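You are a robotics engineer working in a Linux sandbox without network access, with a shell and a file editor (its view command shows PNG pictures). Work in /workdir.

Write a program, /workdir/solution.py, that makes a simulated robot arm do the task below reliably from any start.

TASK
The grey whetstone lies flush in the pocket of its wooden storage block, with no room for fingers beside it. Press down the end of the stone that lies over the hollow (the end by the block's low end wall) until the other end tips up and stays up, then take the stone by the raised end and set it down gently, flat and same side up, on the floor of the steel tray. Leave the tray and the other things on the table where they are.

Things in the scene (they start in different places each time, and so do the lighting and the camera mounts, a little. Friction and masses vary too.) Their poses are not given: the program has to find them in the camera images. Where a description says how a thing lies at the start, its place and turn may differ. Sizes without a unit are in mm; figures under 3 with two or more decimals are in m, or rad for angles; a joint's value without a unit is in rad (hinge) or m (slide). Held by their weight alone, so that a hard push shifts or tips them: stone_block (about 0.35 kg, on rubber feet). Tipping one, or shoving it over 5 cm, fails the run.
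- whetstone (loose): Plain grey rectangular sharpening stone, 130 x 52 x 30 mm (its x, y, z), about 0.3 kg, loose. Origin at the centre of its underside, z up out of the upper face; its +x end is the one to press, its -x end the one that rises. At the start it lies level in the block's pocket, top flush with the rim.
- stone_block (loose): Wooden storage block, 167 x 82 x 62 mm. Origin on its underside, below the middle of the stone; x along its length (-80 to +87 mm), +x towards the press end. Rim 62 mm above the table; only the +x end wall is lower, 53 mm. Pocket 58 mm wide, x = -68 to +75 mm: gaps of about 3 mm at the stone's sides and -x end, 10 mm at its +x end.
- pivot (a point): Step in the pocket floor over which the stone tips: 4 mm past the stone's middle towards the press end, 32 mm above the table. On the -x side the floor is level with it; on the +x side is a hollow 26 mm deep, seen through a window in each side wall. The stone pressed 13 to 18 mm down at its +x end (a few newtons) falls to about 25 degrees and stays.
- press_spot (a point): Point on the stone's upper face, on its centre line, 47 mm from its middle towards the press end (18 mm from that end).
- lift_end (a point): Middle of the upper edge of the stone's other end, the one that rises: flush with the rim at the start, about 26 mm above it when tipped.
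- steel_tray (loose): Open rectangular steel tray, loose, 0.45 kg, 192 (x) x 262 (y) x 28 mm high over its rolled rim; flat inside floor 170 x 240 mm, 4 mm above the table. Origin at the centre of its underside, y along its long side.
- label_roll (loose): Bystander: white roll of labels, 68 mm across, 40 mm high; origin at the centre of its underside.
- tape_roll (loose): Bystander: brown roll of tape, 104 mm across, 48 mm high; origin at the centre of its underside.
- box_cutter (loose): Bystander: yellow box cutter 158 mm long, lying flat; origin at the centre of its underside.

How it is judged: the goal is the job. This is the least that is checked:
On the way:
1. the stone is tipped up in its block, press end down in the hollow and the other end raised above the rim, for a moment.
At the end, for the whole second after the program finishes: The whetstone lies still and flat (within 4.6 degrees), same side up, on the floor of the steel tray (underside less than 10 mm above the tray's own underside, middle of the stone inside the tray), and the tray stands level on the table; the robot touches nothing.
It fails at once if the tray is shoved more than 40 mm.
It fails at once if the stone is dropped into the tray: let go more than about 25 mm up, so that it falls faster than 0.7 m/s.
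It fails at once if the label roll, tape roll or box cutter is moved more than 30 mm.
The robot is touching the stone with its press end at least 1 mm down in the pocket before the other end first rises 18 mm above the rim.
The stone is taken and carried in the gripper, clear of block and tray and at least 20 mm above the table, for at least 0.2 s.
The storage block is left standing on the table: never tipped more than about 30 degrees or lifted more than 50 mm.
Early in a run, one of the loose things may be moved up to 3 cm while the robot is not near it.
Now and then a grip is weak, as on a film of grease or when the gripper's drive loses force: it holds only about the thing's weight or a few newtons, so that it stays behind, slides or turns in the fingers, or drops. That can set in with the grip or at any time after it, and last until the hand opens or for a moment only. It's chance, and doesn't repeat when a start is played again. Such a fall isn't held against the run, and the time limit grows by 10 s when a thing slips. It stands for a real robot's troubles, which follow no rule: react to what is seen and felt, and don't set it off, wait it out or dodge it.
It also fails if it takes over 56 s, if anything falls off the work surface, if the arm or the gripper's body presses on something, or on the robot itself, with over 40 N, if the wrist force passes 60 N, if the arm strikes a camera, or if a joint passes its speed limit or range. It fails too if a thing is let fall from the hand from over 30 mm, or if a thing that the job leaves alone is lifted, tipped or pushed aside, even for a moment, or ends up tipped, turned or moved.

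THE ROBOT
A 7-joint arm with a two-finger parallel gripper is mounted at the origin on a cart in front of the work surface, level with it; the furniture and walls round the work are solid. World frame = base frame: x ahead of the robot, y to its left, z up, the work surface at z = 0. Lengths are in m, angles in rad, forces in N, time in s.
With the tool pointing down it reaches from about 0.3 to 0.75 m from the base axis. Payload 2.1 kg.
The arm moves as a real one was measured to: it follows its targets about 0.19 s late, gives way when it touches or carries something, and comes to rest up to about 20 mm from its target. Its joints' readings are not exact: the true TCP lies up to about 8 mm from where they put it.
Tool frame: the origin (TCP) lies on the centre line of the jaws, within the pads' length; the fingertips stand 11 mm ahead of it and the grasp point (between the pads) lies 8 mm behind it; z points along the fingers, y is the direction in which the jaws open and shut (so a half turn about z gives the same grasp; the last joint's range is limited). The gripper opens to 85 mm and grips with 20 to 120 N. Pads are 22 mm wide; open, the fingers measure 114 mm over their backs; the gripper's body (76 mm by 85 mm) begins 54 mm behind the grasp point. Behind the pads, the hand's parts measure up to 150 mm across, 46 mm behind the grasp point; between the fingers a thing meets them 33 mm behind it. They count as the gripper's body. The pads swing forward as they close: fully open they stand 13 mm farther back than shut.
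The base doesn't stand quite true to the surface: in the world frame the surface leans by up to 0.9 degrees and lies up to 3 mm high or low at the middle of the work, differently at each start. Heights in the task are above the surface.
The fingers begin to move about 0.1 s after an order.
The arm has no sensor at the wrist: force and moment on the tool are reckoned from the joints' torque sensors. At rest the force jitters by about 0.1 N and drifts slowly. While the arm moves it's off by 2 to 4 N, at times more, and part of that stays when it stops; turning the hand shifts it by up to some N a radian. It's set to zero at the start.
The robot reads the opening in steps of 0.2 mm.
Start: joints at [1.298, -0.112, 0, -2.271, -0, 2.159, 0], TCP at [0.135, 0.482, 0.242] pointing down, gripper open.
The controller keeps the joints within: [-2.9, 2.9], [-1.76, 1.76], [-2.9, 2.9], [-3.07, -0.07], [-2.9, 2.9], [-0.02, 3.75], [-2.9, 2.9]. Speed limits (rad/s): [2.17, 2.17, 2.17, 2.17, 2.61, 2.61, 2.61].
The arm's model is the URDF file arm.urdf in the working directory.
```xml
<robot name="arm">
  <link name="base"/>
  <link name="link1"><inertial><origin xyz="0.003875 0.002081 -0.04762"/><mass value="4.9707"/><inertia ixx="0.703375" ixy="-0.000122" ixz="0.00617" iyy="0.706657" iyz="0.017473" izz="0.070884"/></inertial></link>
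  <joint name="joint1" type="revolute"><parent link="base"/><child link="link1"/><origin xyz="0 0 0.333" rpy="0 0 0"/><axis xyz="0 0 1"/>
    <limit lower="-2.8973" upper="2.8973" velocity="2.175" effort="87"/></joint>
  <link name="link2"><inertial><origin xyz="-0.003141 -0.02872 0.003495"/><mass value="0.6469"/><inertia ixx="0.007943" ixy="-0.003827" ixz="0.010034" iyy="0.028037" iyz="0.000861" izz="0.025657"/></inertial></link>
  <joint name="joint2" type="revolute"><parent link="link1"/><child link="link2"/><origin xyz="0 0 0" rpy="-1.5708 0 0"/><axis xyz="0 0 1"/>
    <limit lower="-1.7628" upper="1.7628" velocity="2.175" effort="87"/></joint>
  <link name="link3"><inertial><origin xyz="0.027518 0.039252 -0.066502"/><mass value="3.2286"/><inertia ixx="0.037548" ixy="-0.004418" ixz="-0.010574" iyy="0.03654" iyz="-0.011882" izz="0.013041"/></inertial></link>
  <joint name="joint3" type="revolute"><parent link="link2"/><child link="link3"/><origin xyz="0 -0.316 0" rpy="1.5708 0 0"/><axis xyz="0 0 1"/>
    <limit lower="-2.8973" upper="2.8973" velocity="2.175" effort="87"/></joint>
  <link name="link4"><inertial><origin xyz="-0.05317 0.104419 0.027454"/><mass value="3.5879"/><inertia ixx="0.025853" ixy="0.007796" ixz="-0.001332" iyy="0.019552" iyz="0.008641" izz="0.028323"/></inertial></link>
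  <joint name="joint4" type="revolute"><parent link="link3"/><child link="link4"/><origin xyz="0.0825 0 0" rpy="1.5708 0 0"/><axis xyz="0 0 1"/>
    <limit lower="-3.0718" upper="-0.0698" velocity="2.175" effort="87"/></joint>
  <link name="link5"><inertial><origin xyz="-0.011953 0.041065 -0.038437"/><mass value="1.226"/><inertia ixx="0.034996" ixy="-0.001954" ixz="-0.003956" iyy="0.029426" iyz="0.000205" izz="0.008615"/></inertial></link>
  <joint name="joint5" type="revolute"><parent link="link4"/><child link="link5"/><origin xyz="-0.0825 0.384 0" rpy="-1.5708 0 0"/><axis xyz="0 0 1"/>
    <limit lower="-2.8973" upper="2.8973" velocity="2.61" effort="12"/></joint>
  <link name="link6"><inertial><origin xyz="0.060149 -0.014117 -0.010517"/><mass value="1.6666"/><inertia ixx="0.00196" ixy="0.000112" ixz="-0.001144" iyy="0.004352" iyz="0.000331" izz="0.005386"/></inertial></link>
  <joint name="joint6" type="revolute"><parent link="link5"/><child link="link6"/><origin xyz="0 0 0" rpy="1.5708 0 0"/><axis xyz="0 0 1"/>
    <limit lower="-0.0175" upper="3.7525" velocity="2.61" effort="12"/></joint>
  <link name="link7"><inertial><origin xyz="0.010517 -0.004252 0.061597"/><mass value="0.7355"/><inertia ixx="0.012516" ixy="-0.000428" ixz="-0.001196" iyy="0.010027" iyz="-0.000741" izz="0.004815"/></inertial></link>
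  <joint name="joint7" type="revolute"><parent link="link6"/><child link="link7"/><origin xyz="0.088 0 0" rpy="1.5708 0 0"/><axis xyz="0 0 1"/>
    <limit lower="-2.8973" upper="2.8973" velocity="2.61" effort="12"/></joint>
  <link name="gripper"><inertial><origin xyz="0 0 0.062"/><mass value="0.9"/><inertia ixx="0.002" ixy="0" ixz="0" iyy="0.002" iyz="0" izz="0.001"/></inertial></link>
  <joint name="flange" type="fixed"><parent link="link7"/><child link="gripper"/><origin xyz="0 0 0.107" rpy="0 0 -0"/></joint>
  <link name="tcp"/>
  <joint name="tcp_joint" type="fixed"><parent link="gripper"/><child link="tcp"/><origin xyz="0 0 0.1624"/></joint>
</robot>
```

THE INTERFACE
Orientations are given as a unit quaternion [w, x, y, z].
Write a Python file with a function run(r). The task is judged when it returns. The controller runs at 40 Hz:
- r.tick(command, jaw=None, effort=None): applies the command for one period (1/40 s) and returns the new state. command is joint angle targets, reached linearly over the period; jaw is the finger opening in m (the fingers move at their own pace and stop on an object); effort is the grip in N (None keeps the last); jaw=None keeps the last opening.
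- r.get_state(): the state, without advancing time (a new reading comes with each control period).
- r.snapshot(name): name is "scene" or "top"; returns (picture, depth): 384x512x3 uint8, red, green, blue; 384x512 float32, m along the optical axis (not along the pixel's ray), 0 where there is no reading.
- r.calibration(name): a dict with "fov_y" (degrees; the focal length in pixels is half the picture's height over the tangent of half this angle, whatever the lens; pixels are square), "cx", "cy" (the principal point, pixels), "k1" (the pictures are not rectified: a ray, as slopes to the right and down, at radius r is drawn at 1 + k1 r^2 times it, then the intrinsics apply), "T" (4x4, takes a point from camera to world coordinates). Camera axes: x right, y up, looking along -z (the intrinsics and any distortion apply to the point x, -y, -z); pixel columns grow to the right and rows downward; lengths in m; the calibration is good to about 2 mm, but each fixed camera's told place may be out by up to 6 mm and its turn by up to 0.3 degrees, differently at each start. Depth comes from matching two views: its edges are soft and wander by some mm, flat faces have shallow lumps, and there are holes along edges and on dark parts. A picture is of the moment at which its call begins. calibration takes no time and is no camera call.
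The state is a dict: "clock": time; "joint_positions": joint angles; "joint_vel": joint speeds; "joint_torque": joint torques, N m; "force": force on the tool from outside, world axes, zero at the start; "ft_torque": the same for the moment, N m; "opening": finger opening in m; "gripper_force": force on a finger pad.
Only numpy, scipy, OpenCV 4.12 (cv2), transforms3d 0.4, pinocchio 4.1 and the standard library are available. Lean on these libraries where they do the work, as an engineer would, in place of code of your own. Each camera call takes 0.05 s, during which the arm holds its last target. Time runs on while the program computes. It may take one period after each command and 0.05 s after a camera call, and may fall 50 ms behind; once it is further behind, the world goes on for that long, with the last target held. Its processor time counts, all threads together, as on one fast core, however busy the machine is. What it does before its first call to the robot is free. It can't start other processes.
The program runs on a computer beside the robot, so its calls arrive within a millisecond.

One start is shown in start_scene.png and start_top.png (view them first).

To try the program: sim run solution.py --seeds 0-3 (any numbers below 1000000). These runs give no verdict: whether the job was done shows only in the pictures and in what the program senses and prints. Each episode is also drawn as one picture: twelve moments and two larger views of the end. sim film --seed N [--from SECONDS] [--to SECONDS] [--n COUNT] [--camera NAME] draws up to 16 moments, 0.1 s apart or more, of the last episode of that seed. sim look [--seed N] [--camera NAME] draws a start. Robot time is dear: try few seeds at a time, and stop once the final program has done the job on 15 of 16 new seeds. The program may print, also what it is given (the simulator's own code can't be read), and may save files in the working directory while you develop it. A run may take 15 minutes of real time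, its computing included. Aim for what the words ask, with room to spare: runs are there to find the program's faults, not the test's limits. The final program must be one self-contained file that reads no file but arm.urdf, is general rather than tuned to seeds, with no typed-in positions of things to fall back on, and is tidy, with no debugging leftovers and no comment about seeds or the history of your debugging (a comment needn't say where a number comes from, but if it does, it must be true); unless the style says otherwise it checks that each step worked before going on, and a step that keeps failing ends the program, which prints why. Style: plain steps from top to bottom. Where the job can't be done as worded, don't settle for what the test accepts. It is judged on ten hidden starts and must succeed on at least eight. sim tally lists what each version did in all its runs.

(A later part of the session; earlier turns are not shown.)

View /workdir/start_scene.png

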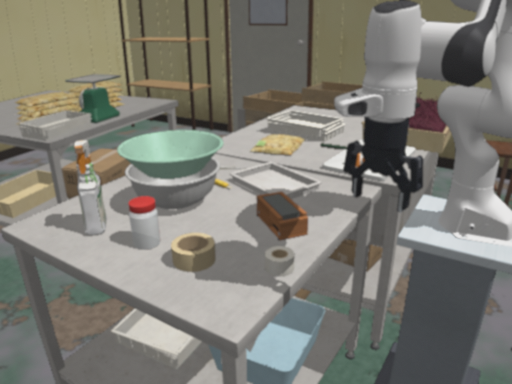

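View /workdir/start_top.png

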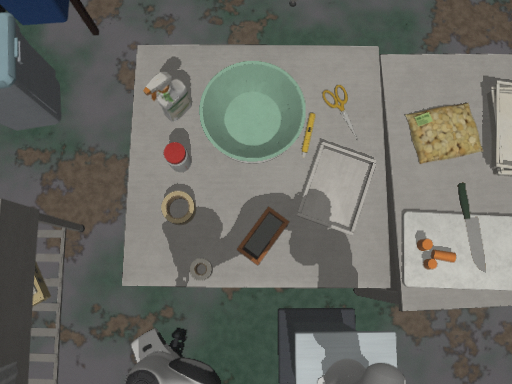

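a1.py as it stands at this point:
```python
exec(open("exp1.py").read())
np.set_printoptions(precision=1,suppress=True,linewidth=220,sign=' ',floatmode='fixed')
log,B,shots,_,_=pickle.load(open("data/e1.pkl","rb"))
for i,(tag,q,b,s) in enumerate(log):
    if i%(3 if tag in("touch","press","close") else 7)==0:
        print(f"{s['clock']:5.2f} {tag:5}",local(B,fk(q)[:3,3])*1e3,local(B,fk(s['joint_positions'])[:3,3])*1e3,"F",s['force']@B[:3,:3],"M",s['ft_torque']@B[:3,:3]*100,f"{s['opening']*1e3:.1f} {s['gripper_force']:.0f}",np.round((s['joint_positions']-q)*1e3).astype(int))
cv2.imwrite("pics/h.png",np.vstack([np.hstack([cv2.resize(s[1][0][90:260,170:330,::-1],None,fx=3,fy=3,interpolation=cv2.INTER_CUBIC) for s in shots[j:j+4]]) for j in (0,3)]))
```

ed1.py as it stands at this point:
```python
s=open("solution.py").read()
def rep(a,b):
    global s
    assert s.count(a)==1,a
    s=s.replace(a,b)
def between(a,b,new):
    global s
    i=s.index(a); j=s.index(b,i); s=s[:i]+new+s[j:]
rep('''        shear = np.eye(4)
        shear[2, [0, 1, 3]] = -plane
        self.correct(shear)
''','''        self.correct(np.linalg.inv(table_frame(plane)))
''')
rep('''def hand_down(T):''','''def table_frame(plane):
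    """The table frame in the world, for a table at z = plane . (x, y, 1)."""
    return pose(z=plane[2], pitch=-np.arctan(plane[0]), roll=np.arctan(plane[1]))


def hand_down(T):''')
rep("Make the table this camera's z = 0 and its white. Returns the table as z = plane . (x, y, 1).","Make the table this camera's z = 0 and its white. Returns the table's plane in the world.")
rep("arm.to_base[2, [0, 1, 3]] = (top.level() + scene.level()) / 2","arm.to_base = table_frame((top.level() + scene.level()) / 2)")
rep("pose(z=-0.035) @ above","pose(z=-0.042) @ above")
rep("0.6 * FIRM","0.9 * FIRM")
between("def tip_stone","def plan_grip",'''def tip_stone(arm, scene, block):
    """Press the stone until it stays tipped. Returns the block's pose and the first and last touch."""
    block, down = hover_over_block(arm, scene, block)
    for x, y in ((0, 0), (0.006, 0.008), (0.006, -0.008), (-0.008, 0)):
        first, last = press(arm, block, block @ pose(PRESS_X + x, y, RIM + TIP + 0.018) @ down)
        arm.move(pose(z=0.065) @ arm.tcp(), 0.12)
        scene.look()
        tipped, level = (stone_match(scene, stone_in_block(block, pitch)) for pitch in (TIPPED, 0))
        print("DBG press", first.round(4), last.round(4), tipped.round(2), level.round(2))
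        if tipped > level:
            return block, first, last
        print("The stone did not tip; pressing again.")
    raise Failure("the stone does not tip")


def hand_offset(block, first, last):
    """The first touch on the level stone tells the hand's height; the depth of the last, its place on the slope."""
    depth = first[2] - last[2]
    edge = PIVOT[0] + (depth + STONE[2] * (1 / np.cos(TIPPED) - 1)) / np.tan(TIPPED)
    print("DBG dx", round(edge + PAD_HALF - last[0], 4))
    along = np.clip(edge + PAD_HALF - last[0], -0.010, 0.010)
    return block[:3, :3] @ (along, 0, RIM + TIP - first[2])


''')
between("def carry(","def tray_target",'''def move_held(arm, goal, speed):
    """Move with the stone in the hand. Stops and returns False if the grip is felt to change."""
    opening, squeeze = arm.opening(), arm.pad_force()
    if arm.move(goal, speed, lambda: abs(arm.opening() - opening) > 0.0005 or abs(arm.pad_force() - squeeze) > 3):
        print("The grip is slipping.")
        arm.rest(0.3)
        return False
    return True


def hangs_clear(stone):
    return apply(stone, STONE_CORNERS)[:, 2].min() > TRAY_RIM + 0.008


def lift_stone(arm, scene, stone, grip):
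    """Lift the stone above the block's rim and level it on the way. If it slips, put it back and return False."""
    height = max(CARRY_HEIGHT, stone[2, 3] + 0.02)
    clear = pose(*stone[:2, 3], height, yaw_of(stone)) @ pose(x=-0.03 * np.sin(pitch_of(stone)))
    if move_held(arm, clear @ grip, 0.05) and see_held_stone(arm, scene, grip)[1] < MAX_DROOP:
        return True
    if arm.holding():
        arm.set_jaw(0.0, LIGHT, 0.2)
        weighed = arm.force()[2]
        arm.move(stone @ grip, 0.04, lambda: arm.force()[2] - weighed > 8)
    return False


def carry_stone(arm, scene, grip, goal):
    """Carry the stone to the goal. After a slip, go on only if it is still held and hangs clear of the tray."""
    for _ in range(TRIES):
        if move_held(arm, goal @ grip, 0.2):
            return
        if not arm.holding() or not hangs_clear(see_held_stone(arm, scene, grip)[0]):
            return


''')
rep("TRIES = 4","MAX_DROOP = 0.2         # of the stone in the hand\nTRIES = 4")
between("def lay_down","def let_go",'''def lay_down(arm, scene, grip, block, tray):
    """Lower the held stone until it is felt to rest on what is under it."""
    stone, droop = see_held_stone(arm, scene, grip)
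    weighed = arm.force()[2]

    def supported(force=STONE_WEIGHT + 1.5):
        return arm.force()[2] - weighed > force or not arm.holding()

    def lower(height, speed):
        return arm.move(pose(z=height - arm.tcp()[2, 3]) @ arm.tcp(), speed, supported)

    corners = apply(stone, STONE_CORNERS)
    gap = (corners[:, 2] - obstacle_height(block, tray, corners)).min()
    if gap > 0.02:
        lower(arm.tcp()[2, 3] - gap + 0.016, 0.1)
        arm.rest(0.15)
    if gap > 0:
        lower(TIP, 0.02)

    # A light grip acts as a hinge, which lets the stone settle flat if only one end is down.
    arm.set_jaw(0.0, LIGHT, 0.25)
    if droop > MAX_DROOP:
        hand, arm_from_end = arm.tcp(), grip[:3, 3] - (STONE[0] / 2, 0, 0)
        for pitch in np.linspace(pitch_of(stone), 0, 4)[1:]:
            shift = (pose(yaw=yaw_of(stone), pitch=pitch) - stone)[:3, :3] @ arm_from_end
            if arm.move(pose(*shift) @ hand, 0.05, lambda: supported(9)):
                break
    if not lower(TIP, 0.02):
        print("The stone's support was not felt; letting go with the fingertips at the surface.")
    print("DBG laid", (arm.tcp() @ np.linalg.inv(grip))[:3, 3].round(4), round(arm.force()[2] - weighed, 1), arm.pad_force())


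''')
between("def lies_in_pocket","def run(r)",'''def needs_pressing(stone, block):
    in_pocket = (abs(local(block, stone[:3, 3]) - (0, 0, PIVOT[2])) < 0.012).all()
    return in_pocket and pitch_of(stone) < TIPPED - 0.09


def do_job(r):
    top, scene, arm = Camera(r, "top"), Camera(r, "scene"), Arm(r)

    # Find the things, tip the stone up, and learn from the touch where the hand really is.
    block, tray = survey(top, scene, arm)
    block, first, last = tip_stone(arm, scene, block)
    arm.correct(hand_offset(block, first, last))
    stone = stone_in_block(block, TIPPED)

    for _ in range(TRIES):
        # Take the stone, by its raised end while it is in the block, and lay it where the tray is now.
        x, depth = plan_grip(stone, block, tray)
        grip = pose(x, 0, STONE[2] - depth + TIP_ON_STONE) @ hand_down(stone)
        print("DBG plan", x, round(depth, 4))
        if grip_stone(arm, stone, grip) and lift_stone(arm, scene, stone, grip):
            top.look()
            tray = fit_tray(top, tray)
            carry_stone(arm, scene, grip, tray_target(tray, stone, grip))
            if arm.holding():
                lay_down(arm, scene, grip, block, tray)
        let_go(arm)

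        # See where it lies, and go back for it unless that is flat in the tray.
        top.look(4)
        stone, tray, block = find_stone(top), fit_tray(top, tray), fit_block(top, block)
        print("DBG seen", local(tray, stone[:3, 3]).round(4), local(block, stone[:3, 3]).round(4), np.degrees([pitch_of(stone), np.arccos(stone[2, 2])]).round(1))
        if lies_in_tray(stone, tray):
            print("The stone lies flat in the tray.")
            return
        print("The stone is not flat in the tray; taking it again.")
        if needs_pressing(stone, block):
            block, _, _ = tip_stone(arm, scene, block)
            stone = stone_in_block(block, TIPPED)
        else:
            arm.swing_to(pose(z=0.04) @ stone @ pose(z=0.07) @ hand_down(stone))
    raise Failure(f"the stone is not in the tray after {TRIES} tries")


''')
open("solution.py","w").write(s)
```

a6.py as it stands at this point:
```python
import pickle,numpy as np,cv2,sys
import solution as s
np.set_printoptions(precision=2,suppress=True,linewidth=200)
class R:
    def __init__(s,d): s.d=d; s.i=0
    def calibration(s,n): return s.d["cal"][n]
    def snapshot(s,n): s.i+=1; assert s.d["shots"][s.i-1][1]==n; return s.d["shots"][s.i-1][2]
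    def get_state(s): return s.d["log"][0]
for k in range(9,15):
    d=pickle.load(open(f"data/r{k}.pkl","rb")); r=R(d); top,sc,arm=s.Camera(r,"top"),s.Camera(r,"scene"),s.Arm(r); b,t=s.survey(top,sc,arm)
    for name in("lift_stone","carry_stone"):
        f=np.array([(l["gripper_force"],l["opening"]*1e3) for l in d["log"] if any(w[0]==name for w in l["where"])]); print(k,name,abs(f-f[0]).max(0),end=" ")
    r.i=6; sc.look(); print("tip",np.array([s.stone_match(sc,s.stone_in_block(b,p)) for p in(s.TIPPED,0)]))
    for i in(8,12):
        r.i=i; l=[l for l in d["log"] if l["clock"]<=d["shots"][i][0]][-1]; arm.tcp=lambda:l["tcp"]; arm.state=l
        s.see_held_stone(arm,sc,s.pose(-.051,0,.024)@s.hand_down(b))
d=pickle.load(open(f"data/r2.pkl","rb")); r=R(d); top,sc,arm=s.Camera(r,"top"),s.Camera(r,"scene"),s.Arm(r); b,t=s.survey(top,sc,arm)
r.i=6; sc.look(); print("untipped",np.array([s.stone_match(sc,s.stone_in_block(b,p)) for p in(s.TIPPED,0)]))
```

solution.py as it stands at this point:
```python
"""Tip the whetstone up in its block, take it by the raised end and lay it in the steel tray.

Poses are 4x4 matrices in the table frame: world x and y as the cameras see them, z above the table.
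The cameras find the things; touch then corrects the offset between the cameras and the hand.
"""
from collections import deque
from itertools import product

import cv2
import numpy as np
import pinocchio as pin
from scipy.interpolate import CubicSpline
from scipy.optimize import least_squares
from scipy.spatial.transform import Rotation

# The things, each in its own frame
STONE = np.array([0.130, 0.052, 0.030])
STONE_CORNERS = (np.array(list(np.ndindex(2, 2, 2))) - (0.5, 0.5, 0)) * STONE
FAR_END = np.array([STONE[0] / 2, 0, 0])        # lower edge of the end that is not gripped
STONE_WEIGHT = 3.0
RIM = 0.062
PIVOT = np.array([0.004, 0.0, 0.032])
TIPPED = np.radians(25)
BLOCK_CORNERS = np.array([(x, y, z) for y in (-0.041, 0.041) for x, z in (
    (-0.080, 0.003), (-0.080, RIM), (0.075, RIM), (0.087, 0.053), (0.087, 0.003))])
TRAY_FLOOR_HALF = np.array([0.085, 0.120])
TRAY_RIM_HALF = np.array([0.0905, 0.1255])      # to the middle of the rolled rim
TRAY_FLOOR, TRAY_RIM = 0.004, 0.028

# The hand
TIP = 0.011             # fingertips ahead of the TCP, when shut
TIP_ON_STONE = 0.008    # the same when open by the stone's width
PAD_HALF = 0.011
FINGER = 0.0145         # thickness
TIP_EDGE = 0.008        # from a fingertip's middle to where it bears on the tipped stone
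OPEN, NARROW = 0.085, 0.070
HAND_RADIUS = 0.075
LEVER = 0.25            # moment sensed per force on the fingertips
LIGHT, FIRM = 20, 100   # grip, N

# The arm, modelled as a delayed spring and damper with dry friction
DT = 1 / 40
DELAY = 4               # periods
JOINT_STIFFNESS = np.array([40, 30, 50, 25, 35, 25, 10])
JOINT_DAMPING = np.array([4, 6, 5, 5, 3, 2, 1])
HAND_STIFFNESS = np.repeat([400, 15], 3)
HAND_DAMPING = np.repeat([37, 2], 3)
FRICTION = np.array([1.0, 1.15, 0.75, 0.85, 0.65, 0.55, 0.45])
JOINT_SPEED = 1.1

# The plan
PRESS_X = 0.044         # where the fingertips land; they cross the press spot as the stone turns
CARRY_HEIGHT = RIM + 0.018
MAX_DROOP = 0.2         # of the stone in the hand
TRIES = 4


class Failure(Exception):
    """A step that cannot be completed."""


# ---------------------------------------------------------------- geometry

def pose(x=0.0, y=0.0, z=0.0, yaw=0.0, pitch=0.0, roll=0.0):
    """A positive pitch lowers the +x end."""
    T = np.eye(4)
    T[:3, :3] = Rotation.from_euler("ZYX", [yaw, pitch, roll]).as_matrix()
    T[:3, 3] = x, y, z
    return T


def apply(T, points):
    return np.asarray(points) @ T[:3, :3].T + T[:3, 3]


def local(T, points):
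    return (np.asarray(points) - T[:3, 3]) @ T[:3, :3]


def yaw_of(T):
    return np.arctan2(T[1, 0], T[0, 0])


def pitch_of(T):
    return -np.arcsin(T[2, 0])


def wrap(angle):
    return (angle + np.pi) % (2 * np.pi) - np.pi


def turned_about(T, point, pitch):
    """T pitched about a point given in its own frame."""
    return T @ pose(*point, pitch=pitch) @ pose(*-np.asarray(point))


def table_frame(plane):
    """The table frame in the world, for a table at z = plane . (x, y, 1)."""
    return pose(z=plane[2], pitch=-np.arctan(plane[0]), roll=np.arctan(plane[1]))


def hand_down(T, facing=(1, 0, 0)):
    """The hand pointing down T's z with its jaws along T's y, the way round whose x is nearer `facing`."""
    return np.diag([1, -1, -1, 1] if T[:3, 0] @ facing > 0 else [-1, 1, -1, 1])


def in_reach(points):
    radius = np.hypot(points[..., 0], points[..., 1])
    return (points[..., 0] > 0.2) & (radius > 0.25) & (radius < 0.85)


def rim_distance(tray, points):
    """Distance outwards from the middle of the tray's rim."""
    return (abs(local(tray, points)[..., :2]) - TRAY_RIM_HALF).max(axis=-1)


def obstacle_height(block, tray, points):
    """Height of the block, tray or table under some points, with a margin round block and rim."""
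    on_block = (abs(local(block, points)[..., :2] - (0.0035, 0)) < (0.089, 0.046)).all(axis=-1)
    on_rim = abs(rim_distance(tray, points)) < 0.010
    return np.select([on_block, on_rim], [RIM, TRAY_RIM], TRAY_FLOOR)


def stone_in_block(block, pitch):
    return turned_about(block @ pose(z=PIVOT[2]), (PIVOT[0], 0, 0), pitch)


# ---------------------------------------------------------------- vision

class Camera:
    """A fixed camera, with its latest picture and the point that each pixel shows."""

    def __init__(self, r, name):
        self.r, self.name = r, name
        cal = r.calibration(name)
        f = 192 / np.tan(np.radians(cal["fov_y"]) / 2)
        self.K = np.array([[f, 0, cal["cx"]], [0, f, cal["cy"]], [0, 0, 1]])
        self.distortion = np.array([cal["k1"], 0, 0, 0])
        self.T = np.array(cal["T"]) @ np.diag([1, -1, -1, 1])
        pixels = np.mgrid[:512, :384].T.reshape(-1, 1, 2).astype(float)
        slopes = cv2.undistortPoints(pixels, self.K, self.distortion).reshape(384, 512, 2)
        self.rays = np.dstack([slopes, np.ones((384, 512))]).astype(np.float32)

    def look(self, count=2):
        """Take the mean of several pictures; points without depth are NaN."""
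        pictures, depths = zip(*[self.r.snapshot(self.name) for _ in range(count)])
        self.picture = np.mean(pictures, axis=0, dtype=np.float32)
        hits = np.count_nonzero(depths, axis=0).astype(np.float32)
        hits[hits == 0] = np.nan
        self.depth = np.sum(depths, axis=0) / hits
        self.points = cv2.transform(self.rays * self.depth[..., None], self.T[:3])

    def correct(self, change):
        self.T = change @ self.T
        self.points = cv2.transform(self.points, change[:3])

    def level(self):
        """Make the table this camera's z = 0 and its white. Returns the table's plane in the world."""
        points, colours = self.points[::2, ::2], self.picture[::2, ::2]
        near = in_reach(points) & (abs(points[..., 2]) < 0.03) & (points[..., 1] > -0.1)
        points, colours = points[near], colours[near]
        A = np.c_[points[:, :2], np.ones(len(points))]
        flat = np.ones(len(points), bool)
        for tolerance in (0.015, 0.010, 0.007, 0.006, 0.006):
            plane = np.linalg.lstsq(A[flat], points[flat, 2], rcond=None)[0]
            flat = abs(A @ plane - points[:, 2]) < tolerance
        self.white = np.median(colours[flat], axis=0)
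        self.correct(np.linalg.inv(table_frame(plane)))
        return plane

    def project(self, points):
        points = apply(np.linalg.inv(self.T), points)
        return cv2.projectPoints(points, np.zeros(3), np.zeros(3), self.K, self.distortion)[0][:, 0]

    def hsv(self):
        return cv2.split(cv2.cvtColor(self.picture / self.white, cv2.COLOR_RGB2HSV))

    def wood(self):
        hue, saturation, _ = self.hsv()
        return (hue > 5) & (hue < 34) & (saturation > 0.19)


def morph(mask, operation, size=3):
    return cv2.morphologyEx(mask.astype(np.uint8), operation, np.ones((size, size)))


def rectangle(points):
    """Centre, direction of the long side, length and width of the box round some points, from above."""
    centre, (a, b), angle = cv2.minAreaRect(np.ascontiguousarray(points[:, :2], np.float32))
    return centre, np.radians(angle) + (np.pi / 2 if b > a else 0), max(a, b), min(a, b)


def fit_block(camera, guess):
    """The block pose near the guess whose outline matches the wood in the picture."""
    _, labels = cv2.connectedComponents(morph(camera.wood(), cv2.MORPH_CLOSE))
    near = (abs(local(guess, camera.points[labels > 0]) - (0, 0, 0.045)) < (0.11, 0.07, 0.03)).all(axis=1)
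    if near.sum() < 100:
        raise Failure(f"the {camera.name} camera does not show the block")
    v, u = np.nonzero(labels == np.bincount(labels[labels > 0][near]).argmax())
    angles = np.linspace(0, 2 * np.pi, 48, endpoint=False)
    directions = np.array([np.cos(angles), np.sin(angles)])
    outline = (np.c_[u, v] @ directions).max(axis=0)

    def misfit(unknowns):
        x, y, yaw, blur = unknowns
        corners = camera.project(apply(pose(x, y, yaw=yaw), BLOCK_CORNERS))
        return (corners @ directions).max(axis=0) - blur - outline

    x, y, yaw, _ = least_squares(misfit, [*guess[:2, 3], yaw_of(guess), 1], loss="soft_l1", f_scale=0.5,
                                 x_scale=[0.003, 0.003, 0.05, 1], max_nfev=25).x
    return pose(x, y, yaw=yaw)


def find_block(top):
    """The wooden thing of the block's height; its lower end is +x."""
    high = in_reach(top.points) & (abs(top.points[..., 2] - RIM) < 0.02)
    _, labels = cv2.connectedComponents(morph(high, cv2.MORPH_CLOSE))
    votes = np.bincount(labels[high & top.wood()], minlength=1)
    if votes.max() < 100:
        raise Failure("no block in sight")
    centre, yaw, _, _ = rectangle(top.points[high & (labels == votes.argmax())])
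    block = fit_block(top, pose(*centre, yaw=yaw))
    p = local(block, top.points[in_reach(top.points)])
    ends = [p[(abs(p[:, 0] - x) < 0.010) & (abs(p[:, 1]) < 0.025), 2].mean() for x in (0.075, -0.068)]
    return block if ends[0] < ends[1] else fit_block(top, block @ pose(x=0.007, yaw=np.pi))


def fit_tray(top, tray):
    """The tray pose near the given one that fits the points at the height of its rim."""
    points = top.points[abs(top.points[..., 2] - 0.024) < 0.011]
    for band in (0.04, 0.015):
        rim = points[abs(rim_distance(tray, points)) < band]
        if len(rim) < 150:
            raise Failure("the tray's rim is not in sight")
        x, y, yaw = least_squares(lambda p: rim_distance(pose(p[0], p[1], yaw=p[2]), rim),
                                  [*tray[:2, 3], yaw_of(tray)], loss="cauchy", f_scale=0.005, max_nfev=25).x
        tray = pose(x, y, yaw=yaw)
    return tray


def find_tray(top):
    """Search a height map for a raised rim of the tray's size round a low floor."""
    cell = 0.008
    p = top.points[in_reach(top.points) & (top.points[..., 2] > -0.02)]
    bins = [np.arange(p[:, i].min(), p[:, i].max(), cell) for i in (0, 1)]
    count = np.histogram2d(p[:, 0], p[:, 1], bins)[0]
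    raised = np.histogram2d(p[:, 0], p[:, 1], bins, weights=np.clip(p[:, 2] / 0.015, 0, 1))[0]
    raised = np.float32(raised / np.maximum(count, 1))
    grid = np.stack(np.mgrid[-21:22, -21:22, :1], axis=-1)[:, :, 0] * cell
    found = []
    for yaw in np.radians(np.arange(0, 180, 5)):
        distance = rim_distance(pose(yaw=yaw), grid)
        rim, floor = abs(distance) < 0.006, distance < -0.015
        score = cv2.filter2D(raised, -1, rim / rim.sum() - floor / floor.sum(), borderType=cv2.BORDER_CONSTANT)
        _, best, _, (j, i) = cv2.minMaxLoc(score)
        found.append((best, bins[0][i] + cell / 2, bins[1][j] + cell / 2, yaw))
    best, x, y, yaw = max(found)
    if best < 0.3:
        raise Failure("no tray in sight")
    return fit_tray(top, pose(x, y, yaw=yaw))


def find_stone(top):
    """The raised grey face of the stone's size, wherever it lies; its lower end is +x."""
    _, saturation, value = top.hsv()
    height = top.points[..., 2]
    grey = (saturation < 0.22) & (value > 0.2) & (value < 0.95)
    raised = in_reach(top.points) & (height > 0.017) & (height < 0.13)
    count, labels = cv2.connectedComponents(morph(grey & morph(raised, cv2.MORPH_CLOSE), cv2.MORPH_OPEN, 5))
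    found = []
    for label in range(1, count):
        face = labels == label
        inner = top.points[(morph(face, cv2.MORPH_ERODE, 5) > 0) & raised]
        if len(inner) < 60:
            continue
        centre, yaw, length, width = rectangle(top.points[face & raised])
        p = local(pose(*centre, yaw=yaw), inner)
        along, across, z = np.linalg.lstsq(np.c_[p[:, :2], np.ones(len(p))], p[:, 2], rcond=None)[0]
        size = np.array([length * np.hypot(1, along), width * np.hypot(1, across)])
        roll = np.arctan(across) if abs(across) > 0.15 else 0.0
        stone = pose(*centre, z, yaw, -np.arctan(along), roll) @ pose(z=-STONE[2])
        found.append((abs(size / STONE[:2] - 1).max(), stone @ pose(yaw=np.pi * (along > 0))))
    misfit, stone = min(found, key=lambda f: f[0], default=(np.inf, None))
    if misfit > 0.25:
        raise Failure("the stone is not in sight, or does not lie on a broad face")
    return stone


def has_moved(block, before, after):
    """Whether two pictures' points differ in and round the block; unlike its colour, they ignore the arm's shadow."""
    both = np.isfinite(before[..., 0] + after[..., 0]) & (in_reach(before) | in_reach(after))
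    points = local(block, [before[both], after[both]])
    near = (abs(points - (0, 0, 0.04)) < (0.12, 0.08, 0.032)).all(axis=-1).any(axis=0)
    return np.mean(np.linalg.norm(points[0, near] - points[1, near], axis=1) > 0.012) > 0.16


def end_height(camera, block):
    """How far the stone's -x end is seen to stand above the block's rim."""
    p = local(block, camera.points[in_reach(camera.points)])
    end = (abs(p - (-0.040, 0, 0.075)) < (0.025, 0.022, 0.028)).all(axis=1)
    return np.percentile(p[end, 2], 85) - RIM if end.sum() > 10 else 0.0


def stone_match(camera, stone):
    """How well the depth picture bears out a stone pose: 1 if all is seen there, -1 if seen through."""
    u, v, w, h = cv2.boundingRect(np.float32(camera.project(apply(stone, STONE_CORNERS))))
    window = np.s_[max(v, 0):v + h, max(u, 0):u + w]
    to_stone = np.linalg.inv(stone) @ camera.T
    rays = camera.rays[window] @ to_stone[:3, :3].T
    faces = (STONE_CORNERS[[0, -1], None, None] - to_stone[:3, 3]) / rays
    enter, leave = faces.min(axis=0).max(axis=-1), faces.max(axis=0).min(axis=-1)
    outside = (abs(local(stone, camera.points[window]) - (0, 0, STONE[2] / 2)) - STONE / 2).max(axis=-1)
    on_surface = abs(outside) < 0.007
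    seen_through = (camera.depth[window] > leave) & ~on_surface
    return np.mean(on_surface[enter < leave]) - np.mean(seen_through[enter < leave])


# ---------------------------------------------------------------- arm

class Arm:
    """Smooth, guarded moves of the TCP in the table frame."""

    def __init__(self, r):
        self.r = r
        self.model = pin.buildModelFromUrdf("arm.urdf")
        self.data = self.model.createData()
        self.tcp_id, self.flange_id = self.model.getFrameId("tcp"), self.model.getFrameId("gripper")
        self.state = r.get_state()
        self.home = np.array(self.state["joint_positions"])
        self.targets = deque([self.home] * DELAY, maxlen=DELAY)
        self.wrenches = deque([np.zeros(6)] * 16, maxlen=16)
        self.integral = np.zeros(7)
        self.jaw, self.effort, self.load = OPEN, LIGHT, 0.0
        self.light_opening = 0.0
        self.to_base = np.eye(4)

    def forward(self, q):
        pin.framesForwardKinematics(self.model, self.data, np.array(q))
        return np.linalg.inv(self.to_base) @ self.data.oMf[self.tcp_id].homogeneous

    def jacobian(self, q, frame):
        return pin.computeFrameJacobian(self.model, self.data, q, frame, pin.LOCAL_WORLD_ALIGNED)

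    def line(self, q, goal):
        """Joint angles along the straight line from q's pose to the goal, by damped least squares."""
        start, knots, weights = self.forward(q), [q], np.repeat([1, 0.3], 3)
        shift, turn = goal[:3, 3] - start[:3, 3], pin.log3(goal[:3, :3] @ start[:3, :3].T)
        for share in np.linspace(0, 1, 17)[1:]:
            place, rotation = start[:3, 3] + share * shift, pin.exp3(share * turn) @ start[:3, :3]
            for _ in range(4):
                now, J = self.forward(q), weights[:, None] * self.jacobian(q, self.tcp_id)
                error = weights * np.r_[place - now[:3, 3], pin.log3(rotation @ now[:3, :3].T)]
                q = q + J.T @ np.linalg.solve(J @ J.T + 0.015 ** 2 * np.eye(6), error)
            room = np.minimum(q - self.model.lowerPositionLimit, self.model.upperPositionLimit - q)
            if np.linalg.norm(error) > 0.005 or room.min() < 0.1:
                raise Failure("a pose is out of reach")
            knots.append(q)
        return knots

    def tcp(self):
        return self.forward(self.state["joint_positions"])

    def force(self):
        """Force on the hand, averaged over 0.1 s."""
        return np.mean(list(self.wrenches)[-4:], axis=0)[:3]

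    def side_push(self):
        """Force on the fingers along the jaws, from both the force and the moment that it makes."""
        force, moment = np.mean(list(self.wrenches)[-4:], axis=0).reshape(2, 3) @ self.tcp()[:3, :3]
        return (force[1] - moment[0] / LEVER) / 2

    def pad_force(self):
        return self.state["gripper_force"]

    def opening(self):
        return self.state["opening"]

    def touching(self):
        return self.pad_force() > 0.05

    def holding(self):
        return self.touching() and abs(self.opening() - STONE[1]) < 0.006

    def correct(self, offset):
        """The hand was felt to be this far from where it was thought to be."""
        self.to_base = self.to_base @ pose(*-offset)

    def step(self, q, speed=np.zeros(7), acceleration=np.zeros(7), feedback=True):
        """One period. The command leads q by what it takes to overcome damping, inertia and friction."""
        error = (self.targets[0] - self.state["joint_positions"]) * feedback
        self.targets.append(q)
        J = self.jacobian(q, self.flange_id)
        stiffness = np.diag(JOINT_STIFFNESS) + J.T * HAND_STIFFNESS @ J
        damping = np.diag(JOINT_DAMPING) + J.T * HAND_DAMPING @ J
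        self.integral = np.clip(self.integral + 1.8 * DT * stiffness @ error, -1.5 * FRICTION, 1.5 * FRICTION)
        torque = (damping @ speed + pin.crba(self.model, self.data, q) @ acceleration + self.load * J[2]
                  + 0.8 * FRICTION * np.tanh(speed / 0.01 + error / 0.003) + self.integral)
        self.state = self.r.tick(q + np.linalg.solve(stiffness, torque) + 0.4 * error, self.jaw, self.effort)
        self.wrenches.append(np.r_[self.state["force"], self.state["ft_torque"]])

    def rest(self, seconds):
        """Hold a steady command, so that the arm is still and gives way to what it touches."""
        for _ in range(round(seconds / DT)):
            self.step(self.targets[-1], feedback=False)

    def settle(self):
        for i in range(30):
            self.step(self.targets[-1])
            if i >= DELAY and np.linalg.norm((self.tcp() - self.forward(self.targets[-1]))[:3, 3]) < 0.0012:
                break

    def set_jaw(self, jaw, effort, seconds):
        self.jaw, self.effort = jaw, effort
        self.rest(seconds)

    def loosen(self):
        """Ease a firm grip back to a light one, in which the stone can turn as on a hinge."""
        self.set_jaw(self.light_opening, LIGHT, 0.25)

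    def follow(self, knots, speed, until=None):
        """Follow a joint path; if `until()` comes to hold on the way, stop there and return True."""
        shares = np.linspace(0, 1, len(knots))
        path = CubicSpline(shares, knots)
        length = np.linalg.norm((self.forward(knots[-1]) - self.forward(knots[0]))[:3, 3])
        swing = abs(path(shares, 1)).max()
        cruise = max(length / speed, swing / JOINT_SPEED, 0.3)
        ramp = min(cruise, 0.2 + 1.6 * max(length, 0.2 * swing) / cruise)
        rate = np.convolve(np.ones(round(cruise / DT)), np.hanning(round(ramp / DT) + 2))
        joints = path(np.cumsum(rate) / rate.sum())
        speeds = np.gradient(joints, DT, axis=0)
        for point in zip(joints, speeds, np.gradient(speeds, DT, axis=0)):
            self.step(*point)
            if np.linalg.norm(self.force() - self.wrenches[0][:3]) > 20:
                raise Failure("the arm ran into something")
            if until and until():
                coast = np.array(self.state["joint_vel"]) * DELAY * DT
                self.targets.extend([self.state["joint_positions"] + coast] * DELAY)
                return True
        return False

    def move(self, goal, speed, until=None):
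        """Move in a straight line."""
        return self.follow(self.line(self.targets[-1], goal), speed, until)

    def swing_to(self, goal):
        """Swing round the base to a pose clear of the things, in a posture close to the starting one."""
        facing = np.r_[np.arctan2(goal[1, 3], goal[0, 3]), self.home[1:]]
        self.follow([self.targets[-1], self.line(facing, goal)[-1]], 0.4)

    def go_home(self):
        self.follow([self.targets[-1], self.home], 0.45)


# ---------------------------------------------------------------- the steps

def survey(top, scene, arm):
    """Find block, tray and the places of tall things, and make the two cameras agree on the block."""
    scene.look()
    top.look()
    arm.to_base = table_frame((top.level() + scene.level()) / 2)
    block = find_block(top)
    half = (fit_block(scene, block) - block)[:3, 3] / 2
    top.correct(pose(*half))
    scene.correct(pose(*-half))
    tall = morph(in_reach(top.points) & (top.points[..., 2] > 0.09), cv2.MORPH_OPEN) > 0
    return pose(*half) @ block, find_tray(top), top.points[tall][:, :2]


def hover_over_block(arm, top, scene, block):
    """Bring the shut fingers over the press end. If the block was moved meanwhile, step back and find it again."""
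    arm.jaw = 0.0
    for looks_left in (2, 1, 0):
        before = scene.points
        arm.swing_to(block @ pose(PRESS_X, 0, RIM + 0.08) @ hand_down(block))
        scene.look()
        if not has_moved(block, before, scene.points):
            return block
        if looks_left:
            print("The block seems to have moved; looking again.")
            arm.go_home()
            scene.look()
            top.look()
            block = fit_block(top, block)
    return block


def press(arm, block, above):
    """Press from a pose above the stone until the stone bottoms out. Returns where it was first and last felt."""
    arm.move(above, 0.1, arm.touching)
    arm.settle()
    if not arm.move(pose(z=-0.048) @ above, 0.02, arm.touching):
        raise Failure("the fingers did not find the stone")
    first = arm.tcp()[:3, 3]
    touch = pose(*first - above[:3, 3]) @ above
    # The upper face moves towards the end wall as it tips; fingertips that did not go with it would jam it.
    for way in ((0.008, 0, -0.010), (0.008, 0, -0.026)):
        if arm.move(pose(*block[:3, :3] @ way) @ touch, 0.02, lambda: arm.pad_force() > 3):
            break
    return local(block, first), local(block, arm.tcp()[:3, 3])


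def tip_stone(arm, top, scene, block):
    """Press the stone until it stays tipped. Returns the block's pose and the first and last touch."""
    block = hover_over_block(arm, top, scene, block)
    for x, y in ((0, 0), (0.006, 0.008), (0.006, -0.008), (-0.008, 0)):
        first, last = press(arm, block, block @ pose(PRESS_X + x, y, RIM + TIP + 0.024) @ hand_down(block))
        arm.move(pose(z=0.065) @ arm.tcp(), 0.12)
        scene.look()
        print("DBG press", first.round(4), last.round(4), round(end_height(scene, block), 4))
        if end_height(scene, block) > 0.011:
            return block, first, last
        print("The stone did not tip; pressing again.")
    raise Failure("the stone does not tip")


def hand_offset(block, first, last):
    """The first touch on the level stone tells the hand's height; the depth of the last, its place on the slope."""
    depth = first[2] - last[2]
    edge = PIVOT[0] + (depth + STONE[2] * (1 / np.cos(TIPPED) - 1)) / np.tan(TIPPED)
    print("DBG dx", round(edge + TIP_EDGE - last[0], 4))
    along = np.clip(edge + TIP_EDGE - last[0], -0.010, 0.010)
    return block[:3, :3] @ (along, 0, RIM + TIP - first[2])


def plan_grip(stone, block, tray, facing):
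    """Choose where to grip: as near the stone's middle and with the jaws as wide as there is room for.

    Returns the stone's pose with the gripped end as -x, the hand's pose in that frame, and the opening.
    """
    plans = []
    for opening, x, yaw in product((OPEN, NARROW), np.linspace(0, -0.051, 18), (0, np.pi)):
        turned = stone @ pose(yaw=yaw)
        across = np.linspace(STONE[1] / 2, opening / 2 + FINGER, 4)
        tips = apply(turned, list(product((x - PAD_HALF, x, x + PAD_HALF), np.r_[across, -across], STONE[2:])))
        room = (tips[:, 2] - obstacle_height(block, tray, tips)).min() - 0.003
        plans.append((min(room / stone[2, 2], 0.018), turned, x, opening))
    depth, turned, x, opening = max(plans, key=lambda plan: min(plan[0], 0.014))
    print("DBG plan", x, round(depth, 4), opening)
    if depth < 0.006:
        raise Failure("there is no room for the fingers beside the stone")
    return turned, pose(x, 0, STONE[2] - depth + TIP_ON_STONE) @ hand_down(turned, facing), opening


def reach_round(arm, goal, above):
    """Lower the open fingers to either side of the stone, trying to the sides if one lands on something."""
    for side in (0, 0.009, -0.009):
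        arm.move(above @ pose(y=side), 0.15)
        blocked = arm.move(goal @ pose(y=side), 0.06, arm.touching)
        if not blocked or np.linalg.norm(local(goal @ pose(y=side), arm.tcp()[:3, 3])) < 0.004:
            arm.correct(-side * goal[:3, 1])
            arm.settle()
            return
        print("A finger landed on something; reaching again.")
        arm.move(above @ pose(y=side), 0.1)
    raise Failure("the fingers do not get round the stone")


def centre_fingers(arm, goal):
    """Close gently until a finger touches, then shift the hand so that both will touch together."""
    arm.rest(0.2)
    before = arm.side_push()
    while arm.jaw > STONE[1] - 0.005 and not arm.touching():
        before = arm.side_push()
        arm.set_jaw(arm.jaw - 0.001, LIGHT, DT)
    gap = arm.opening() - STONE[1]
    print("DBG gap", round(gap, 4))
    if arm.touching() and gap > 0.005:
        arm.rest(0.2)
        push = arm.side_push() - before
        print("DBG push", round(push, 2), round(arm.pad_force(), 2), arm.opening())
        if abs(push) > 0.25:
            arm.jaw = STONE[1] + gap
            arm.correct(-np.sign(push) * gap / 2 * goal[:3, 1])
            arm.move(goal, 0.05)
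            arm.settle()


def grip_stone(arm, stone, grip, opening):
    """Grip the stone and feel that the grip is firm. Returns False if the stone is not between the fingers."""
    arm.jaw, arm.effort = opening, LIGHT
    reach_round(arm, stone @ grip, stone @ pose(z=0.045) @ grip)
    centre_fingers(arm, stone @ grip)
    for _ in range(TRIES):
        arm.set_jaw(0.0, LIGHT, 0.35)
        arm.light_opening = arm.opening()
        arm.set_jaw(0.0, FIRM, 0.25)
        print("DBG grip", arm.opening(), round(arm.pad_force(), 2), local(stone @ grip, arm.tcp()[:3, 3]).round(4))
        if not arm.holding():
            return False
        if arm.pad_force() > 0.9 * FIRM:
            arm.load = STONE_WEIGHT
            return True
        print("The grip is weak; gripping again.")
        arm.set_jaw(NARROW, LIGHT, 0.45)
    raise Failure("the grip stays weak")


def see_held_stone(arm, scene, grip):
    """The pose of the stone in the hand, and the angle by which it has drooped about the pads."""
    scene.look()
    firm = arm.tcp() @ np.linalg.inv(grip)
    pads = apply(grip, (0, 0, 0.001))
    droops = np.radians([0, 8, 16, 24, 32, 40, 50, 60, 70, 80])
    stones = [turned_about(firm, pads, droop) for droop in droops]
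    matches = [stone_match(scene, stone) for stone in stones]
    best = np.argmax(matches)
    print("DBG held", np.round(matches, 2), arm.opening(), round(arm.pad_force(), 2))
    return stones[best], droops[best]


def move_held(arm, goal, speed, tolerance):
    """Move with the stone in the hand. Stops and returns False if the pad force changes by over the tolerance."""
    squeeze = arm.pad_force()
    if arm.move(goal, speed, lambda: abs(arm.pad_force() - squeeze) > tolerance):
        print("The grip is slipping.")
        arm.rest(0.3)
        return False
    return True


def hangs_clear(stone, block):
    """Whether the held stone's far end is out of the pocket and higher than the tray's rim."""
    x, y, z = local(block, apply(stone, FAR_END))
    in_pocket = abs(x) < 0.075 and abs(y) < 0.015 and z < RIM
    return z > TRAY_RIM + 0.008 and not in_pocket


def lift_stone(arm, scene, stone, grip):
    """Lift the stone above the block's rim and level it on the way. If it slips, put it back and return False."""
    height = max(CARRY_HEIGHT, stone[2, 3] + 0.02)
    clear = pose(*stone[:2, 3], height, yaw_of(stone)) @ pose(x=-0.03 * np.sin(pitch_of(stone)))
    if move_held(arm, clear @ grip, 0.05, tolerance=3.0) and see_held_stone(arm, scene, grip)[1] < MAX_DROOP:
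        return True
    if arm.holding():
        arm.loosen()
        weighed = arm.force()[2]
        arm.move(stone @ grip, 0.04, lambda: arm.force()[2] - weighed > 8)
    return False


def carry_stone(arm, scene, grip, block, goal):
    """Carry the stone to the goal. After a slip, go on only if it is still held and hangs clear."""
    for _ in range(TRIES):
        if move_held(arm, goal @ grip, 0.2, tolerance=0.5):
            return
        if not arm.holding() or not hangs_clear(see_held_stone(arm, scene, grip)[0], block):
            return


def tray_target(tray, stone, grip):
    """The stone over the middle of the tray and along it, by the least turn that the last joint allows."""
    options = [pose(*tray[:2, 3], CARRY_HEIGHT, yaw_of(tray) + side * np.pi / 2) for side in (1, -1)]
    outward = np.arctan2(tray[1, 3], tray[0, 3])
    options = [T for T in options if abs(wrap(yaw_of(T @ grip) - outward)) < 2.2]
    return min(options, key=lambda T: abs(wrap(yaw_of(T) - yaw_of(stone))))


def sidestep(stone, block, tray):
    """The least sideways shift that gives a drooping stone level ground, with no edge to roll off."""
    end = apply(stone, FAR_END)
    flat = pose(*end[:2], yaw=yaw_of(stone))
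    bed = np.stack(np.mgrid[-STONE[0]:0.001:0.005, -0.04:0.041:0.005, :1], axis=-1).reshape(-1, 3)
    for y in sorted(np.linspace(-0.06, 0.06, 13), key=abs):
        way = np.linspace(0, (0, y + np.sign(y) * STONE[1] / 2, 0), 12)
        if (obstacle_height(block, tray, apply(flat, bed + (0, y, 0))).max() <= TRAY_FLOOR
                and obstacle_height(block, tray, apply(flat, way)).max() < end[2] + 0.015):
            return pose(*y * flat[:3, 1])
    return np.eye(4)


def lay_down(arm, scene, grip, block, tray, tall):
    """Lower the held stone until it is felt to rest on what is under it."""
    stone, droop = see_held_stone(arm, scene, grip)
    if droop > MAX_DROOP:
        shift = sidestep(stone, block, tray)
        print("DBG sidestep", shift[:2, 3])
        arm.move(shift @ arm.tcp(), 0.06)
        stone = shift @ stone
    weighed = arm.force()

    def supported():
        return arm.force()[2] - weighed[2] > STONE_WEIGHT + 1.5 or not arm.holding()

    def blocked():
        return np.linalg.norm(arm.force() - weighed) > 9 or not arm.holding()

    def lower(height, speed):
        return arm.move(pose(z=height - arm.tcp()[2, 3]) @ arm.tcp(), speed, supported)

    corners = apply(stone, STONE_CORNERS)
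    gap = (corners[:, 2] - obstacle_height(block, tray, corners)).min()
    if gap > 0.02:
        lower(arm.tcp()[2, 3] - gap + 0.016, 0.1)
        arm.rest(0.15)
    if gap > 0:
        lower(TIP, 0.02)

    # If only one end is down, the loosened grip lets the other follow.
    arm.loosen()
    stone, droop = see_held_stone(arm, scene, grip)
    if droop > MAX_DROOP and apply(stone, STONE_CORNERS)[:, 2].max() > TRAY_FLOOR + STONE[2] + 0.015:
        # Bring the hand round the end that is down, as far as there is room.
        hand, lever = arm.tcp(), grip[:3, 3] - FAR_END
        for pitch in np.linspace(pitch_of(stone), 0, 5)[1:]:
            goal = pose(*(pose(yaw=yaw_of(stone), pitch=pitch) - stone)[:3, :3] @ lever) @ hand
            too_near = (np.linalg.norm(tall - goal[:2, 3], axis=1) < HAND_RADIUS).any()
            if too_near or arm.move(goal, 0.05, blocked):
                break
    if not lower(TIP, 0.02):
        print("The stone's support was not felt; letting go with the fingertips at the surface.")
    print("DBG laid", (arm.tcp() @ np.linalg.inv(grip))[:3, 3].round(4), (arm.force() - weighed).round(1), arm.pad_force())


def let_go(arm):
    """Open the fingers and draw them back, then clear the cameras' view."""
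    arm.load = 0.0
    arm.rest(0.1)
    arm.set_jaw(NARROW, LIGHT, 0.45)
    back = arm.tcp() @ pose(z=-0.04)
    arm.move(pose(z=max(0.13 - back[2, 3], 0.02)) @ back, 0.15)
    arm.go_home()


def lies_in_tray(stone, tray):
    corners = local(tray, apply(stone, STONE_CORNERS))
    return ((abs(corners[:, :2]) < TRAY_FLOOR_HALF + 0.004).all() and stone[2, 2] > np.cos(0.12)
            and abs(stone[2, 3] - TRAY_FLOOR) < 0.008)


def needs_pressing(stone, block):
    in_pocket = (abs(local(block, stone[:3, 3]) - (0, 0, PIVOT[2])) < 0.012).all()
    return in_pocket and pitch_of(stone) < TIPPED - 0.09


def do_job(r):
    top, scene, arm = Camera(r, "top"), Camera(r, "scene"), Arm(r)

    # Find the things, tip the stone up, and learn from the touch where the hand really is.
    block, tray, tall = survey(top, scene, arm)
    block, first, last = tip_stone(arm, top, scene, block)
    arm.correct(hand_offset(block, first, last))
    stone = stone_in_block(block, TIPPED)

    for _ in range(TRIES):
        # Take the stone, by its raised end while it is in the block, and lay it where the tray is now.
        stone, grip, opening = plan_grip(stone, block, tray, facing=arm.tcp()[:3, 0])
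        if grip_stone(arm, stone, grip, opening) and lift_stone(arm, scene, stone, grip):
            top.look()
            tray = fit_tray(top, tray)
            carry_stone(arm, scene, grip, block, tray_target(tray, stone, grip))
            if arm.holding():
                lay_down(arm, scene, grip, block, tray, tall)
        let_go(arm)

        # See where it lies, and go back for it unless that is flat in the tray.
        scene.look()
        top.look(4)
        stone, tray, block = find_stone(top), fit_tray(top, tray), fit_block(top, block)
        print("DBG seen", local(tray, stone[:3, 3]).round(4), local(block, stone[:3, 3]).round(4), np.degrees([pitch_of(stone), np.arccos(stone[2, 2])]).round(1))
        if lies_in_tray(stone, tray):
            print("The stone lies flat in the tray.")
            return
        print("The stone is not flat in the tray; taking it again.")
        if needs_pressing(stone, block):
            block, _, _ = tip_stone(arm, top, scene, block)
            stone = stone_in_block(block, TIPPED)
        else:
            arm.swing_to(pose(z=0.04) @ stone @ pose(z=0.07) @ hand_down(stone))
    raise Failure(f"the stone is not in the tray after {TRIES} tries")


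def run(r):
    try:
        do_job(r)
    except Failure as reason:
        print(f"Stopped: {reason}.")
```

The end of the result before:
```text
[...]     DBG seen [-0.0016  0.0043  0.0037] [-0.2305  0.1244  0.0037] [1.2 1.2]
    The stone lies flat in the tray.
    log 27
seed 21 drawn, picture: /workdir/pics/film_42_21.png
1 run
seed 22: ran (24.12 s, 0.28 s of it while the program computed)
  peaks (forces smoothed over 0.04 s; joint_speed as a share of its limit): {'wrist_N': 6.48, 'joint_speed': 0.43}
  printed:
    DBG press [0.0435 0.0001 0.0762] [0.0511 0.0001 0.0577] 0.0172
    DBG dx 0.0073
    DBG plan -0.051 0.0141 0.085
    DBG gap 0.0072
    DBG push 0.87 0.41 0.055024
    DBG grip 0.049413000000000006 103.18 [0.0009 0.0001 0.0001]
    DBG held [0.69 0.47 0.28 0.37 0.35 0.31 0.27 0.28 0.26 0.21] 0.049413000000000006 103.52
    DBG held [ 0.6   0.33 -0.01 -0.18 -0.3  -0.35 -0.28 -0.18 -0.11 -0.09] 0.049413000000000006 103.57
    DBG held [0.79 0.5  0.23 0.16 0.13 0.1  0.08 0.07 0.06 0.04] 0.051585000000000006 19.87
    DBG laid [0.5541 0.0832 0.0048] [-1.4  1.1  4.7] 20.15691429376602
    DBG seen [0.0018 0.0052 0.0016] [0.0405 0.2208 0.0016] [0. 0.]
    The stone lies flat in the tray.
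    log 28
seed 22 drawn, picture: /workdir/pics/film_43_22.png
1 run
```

```bash
cd /workdir; cat > a11.py <<'E'
exec(open("a6.py").read().split("for k in")[0])
d=pickle.load(open(f"data/r26.pkl","rb")); r=R(d); top,sc,arm=s.Camera(r,"top"),s.Camera(r,"scene"),s.Arm(r); b,t,_=s.survey(top,sc,arm)
r.i=len(d["shots"])-4; top.look(4); st=s.find_stone(top); t2=s.fit_tray(top,t); print((t2-t)[:2,3]*1e3, s.local(t2,s.apply(st,s.STONE_CORNERS))*1e3)
o=cv2.resize(top.picture.astype(np.uint8)[150:290,210:390,::-1],None,fx=6,fy=6,interpolation=cv2.INTER_CUBIC)
for p in top.project(np.r_[s.apply(st,s.STONE_CORNERS[1::2]),s.apply(t2,[[x*.0905,y*.1255,.028] for x in(-1,1) for y in(-1,1)])]): cv2.circle(o,tuple(((p-[210,150]+.5)*6).astype(int)),4,(0,0,255),-1)
cv2.imwrite("pics/h.png",o)
E
python3 a11.py
```

View /workdir/pics/h.png

```text
[ 1.75 -2.58] [[175.26 -27.83   1.82]
 [175.27 -26.46  31.79]
 [123.27 -27.53   1.82]
 [123.27 -26.16  31.79]
 [176.02 102.03  -4.11]
 [176.03 103.4   25.86]
 [124.02 102.33  -4.11]
 [124.03 103.7   25.86]]
```

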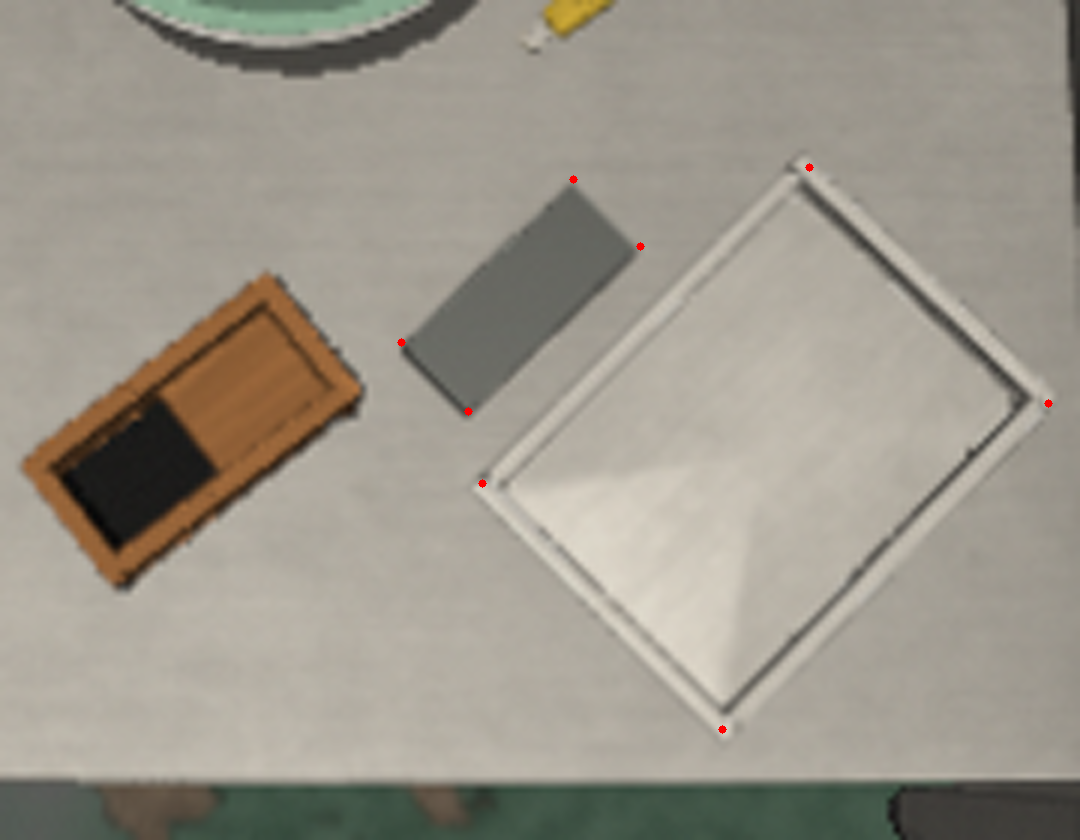

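```bash
cd /workdir; cat > ed11.py <<'E'
exec(open("ed1.py").read().split("rep('''")[0])
rep("product((OPEN, NARROW)","product((OPEN, NARROW, 0.062)")
rep("-0.04:0.041:0.005","-0.045:0.046:0.005")
s="".join(l for l in s.splitlines(True) if '"DBG' not in l)
rep('''        if end_height(scene, block) > 0.011:
''','''        if end_height(scene, block) > 0.011:
            print("The stone is tipped up.")
''')
rep('''    arm.jaw = 0.0
    for looks_left''','''    arm.jaw, arm.effort = 0.0, LIGHT
    for looks_left''')
rep("        arm.jaw = 0.0\n","") if False else None
rep('''"""Lower the held stone until it is felt to rest on what is under it."""''','''"""Lower the held stone until it is felt to rest on what is under it. `tall` are places to keep the hand from."""''')
rep("FINGER = 0.0145         # thickness","FINGER_THICKNESS = 0.0145")
rep("opening / 2 + FINGER,","opening / 2 + FINGER_THICKNESS,")
rep("def centre_fingers(arm, goal):","def centre_fingers(arm, goal):")
rep('''    """Swing round the base to a pose clear of the things, in a posture close to the starting one."""''','''    """Swing round the base to a pose above the things, in a posture close to the starting one."""''')
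rep("        near = in_reach(points) & (abs(points[..., 2]) < 0.03) & (points[..., 1] > -0.1)\n","        near = in_reach(points) & (abs(points[..., 2]) < 0.03)\n")
open("sol_try.py","w").write(s)
E
python3 ed11.py; cat > a12.py <<'E'
exec(open("a6.py").read().split("for k in")[0])
import sol_try as n
for k in range(19,29):
    d=pickle.load(open(f"data/r{k}.pkl","rb")); o=[]
    for m in(s,n):
        r=R(d); top,sc,arm=m.Camera(r,"top"),m.Camera(r,"scene"),m.Arm(r); b,t,tall=m.survey(top,sc,arm); o.append(np.r_[b[:2,3],m.apply(arm.to_base,[[.5,.3,0],[.5,0,0]])[:,2]])
    print(k,(o[1]-o[0])*1e3,len(tall))
E
python3 a12.py; sed -n 1,60p sol_try.py; awk 'length>120' sol_try.py
```

```text
19 [-0.04  0.05  0.04  0.31] 3169
20 [-0.2   0.18  0.12  0.59] 3349
21 [ 0.06 -0.24 -0.03  0.25] 3083
22 [-0.3  -0.05  0.14  0.62] 3363
23 [ 0.06 -0.22 -0.04  0.18] 3080
24 [-0.01 -0.09  0.04  0.38] 3244
25 [-0.24  0.27  0.14  0.64] 3548
26 [ 0.06 -0.22 -0.04  0.18] 3080
27 [-0.17  0.15  0.27  0.89] 3028
28 [ 0.18 -0.38 -0.18  0.04] 3383
"""Tip the whetstone up in its block, take it by the raised end and lay it in the steel tray.

Poses are 4x4 matrices in the table frame: world x and y as the cameras see them, z above the table.
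The cameras find the things; touch then corrects the offset between the cameras and the hand.
"""
from collections import deque
from itertools import product

import cv2
import numpy as np
import pinocchio as pin
from scipy.interpolate import CubicSpline
from scipy.optimize import least_squares
from scipy.spatial.transform import Rotation

# The things, each in its own frame
STONE = np.array([0.130, 0.052, 0.030])
STONE_CORNERS = (np.array(list(np.ndindex(2, 2, 2))) - (0.5, 0.5, 0)) * STONE
FAR_END = np.array([STONE[0] / 2, 0, 0])        # lower edge of the end that is not gripped
STONE_WEIGHT = 3.0
RIM = 0.062
PIVOT = np.array([0.004, 0.0, 0.032])
TIPPED = np.radians(25)
BLOCK_CORNERS = np.array([(x, y, z) for y in (-0.041, 0.041) for x, z in (
    (-0.080, 0.003), (-0.080, RIM), (0.075, RIM), (0.087, 0.053), (0.087, 0.003))])
TRAY_FLOOR_HALF = np.array([0.085, 0.120])
TRAY_RIM_HALF = np.array([0.0905, 0.1255])      # to the middle of the rolled rim
TRAY_FLOOR, TRAY_RIM = 0.004, 0.028

# The hand
TIP = 0.011             # fingertips ahead of the TCP, when shut
TIP_ON_STONE = 0.008    # the same when open by the stone's width
PAD_HALF = 0.011
FINGER_THICKNESS = 0.0145
TIP_EDGE = 0.008        # from a fingertip's middle to where it bears on the tipped stone
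OPEN, NARROW = 0.085, 0.070
HAND_RADIUS = 0.075
LEVER = 0.25            # moment sensed per force on the fingertips
LIGHT, FIRM = 20, 100   # grip, N

# The arm, modelled as a delayed spring and damper with dry friction
DT = 1 / 40
DELAY = 4               # periods
JOINT_STIFFNESS = np.array([40, 30, 50, 25, 35, 25, 10])
JOINT_DAMPING = np.array([4, 6, 5, 5, 3, 2, 1])
HAND_STIFFNESS = np.repeat([400, 15], 3)
HAND_DAMPING = np.repeat([37, 2], 3)
FRICTION = np.array([1.0, 1.15, 0.75, 0.85, 0.65, 0.55, 0.45])
JOINT_SPEED = 1.1

# The plan
PRESS_X = 0.044         # where the fingertips land; they cross the press spot as the stone turns
CARRY_HEIGHT = RIM + 0.018
MAX_DROOP = 0.2         # of the stone in the hand
TRIES = 4


class Failure(Exception):
    """A step that cannot be completed."""
```

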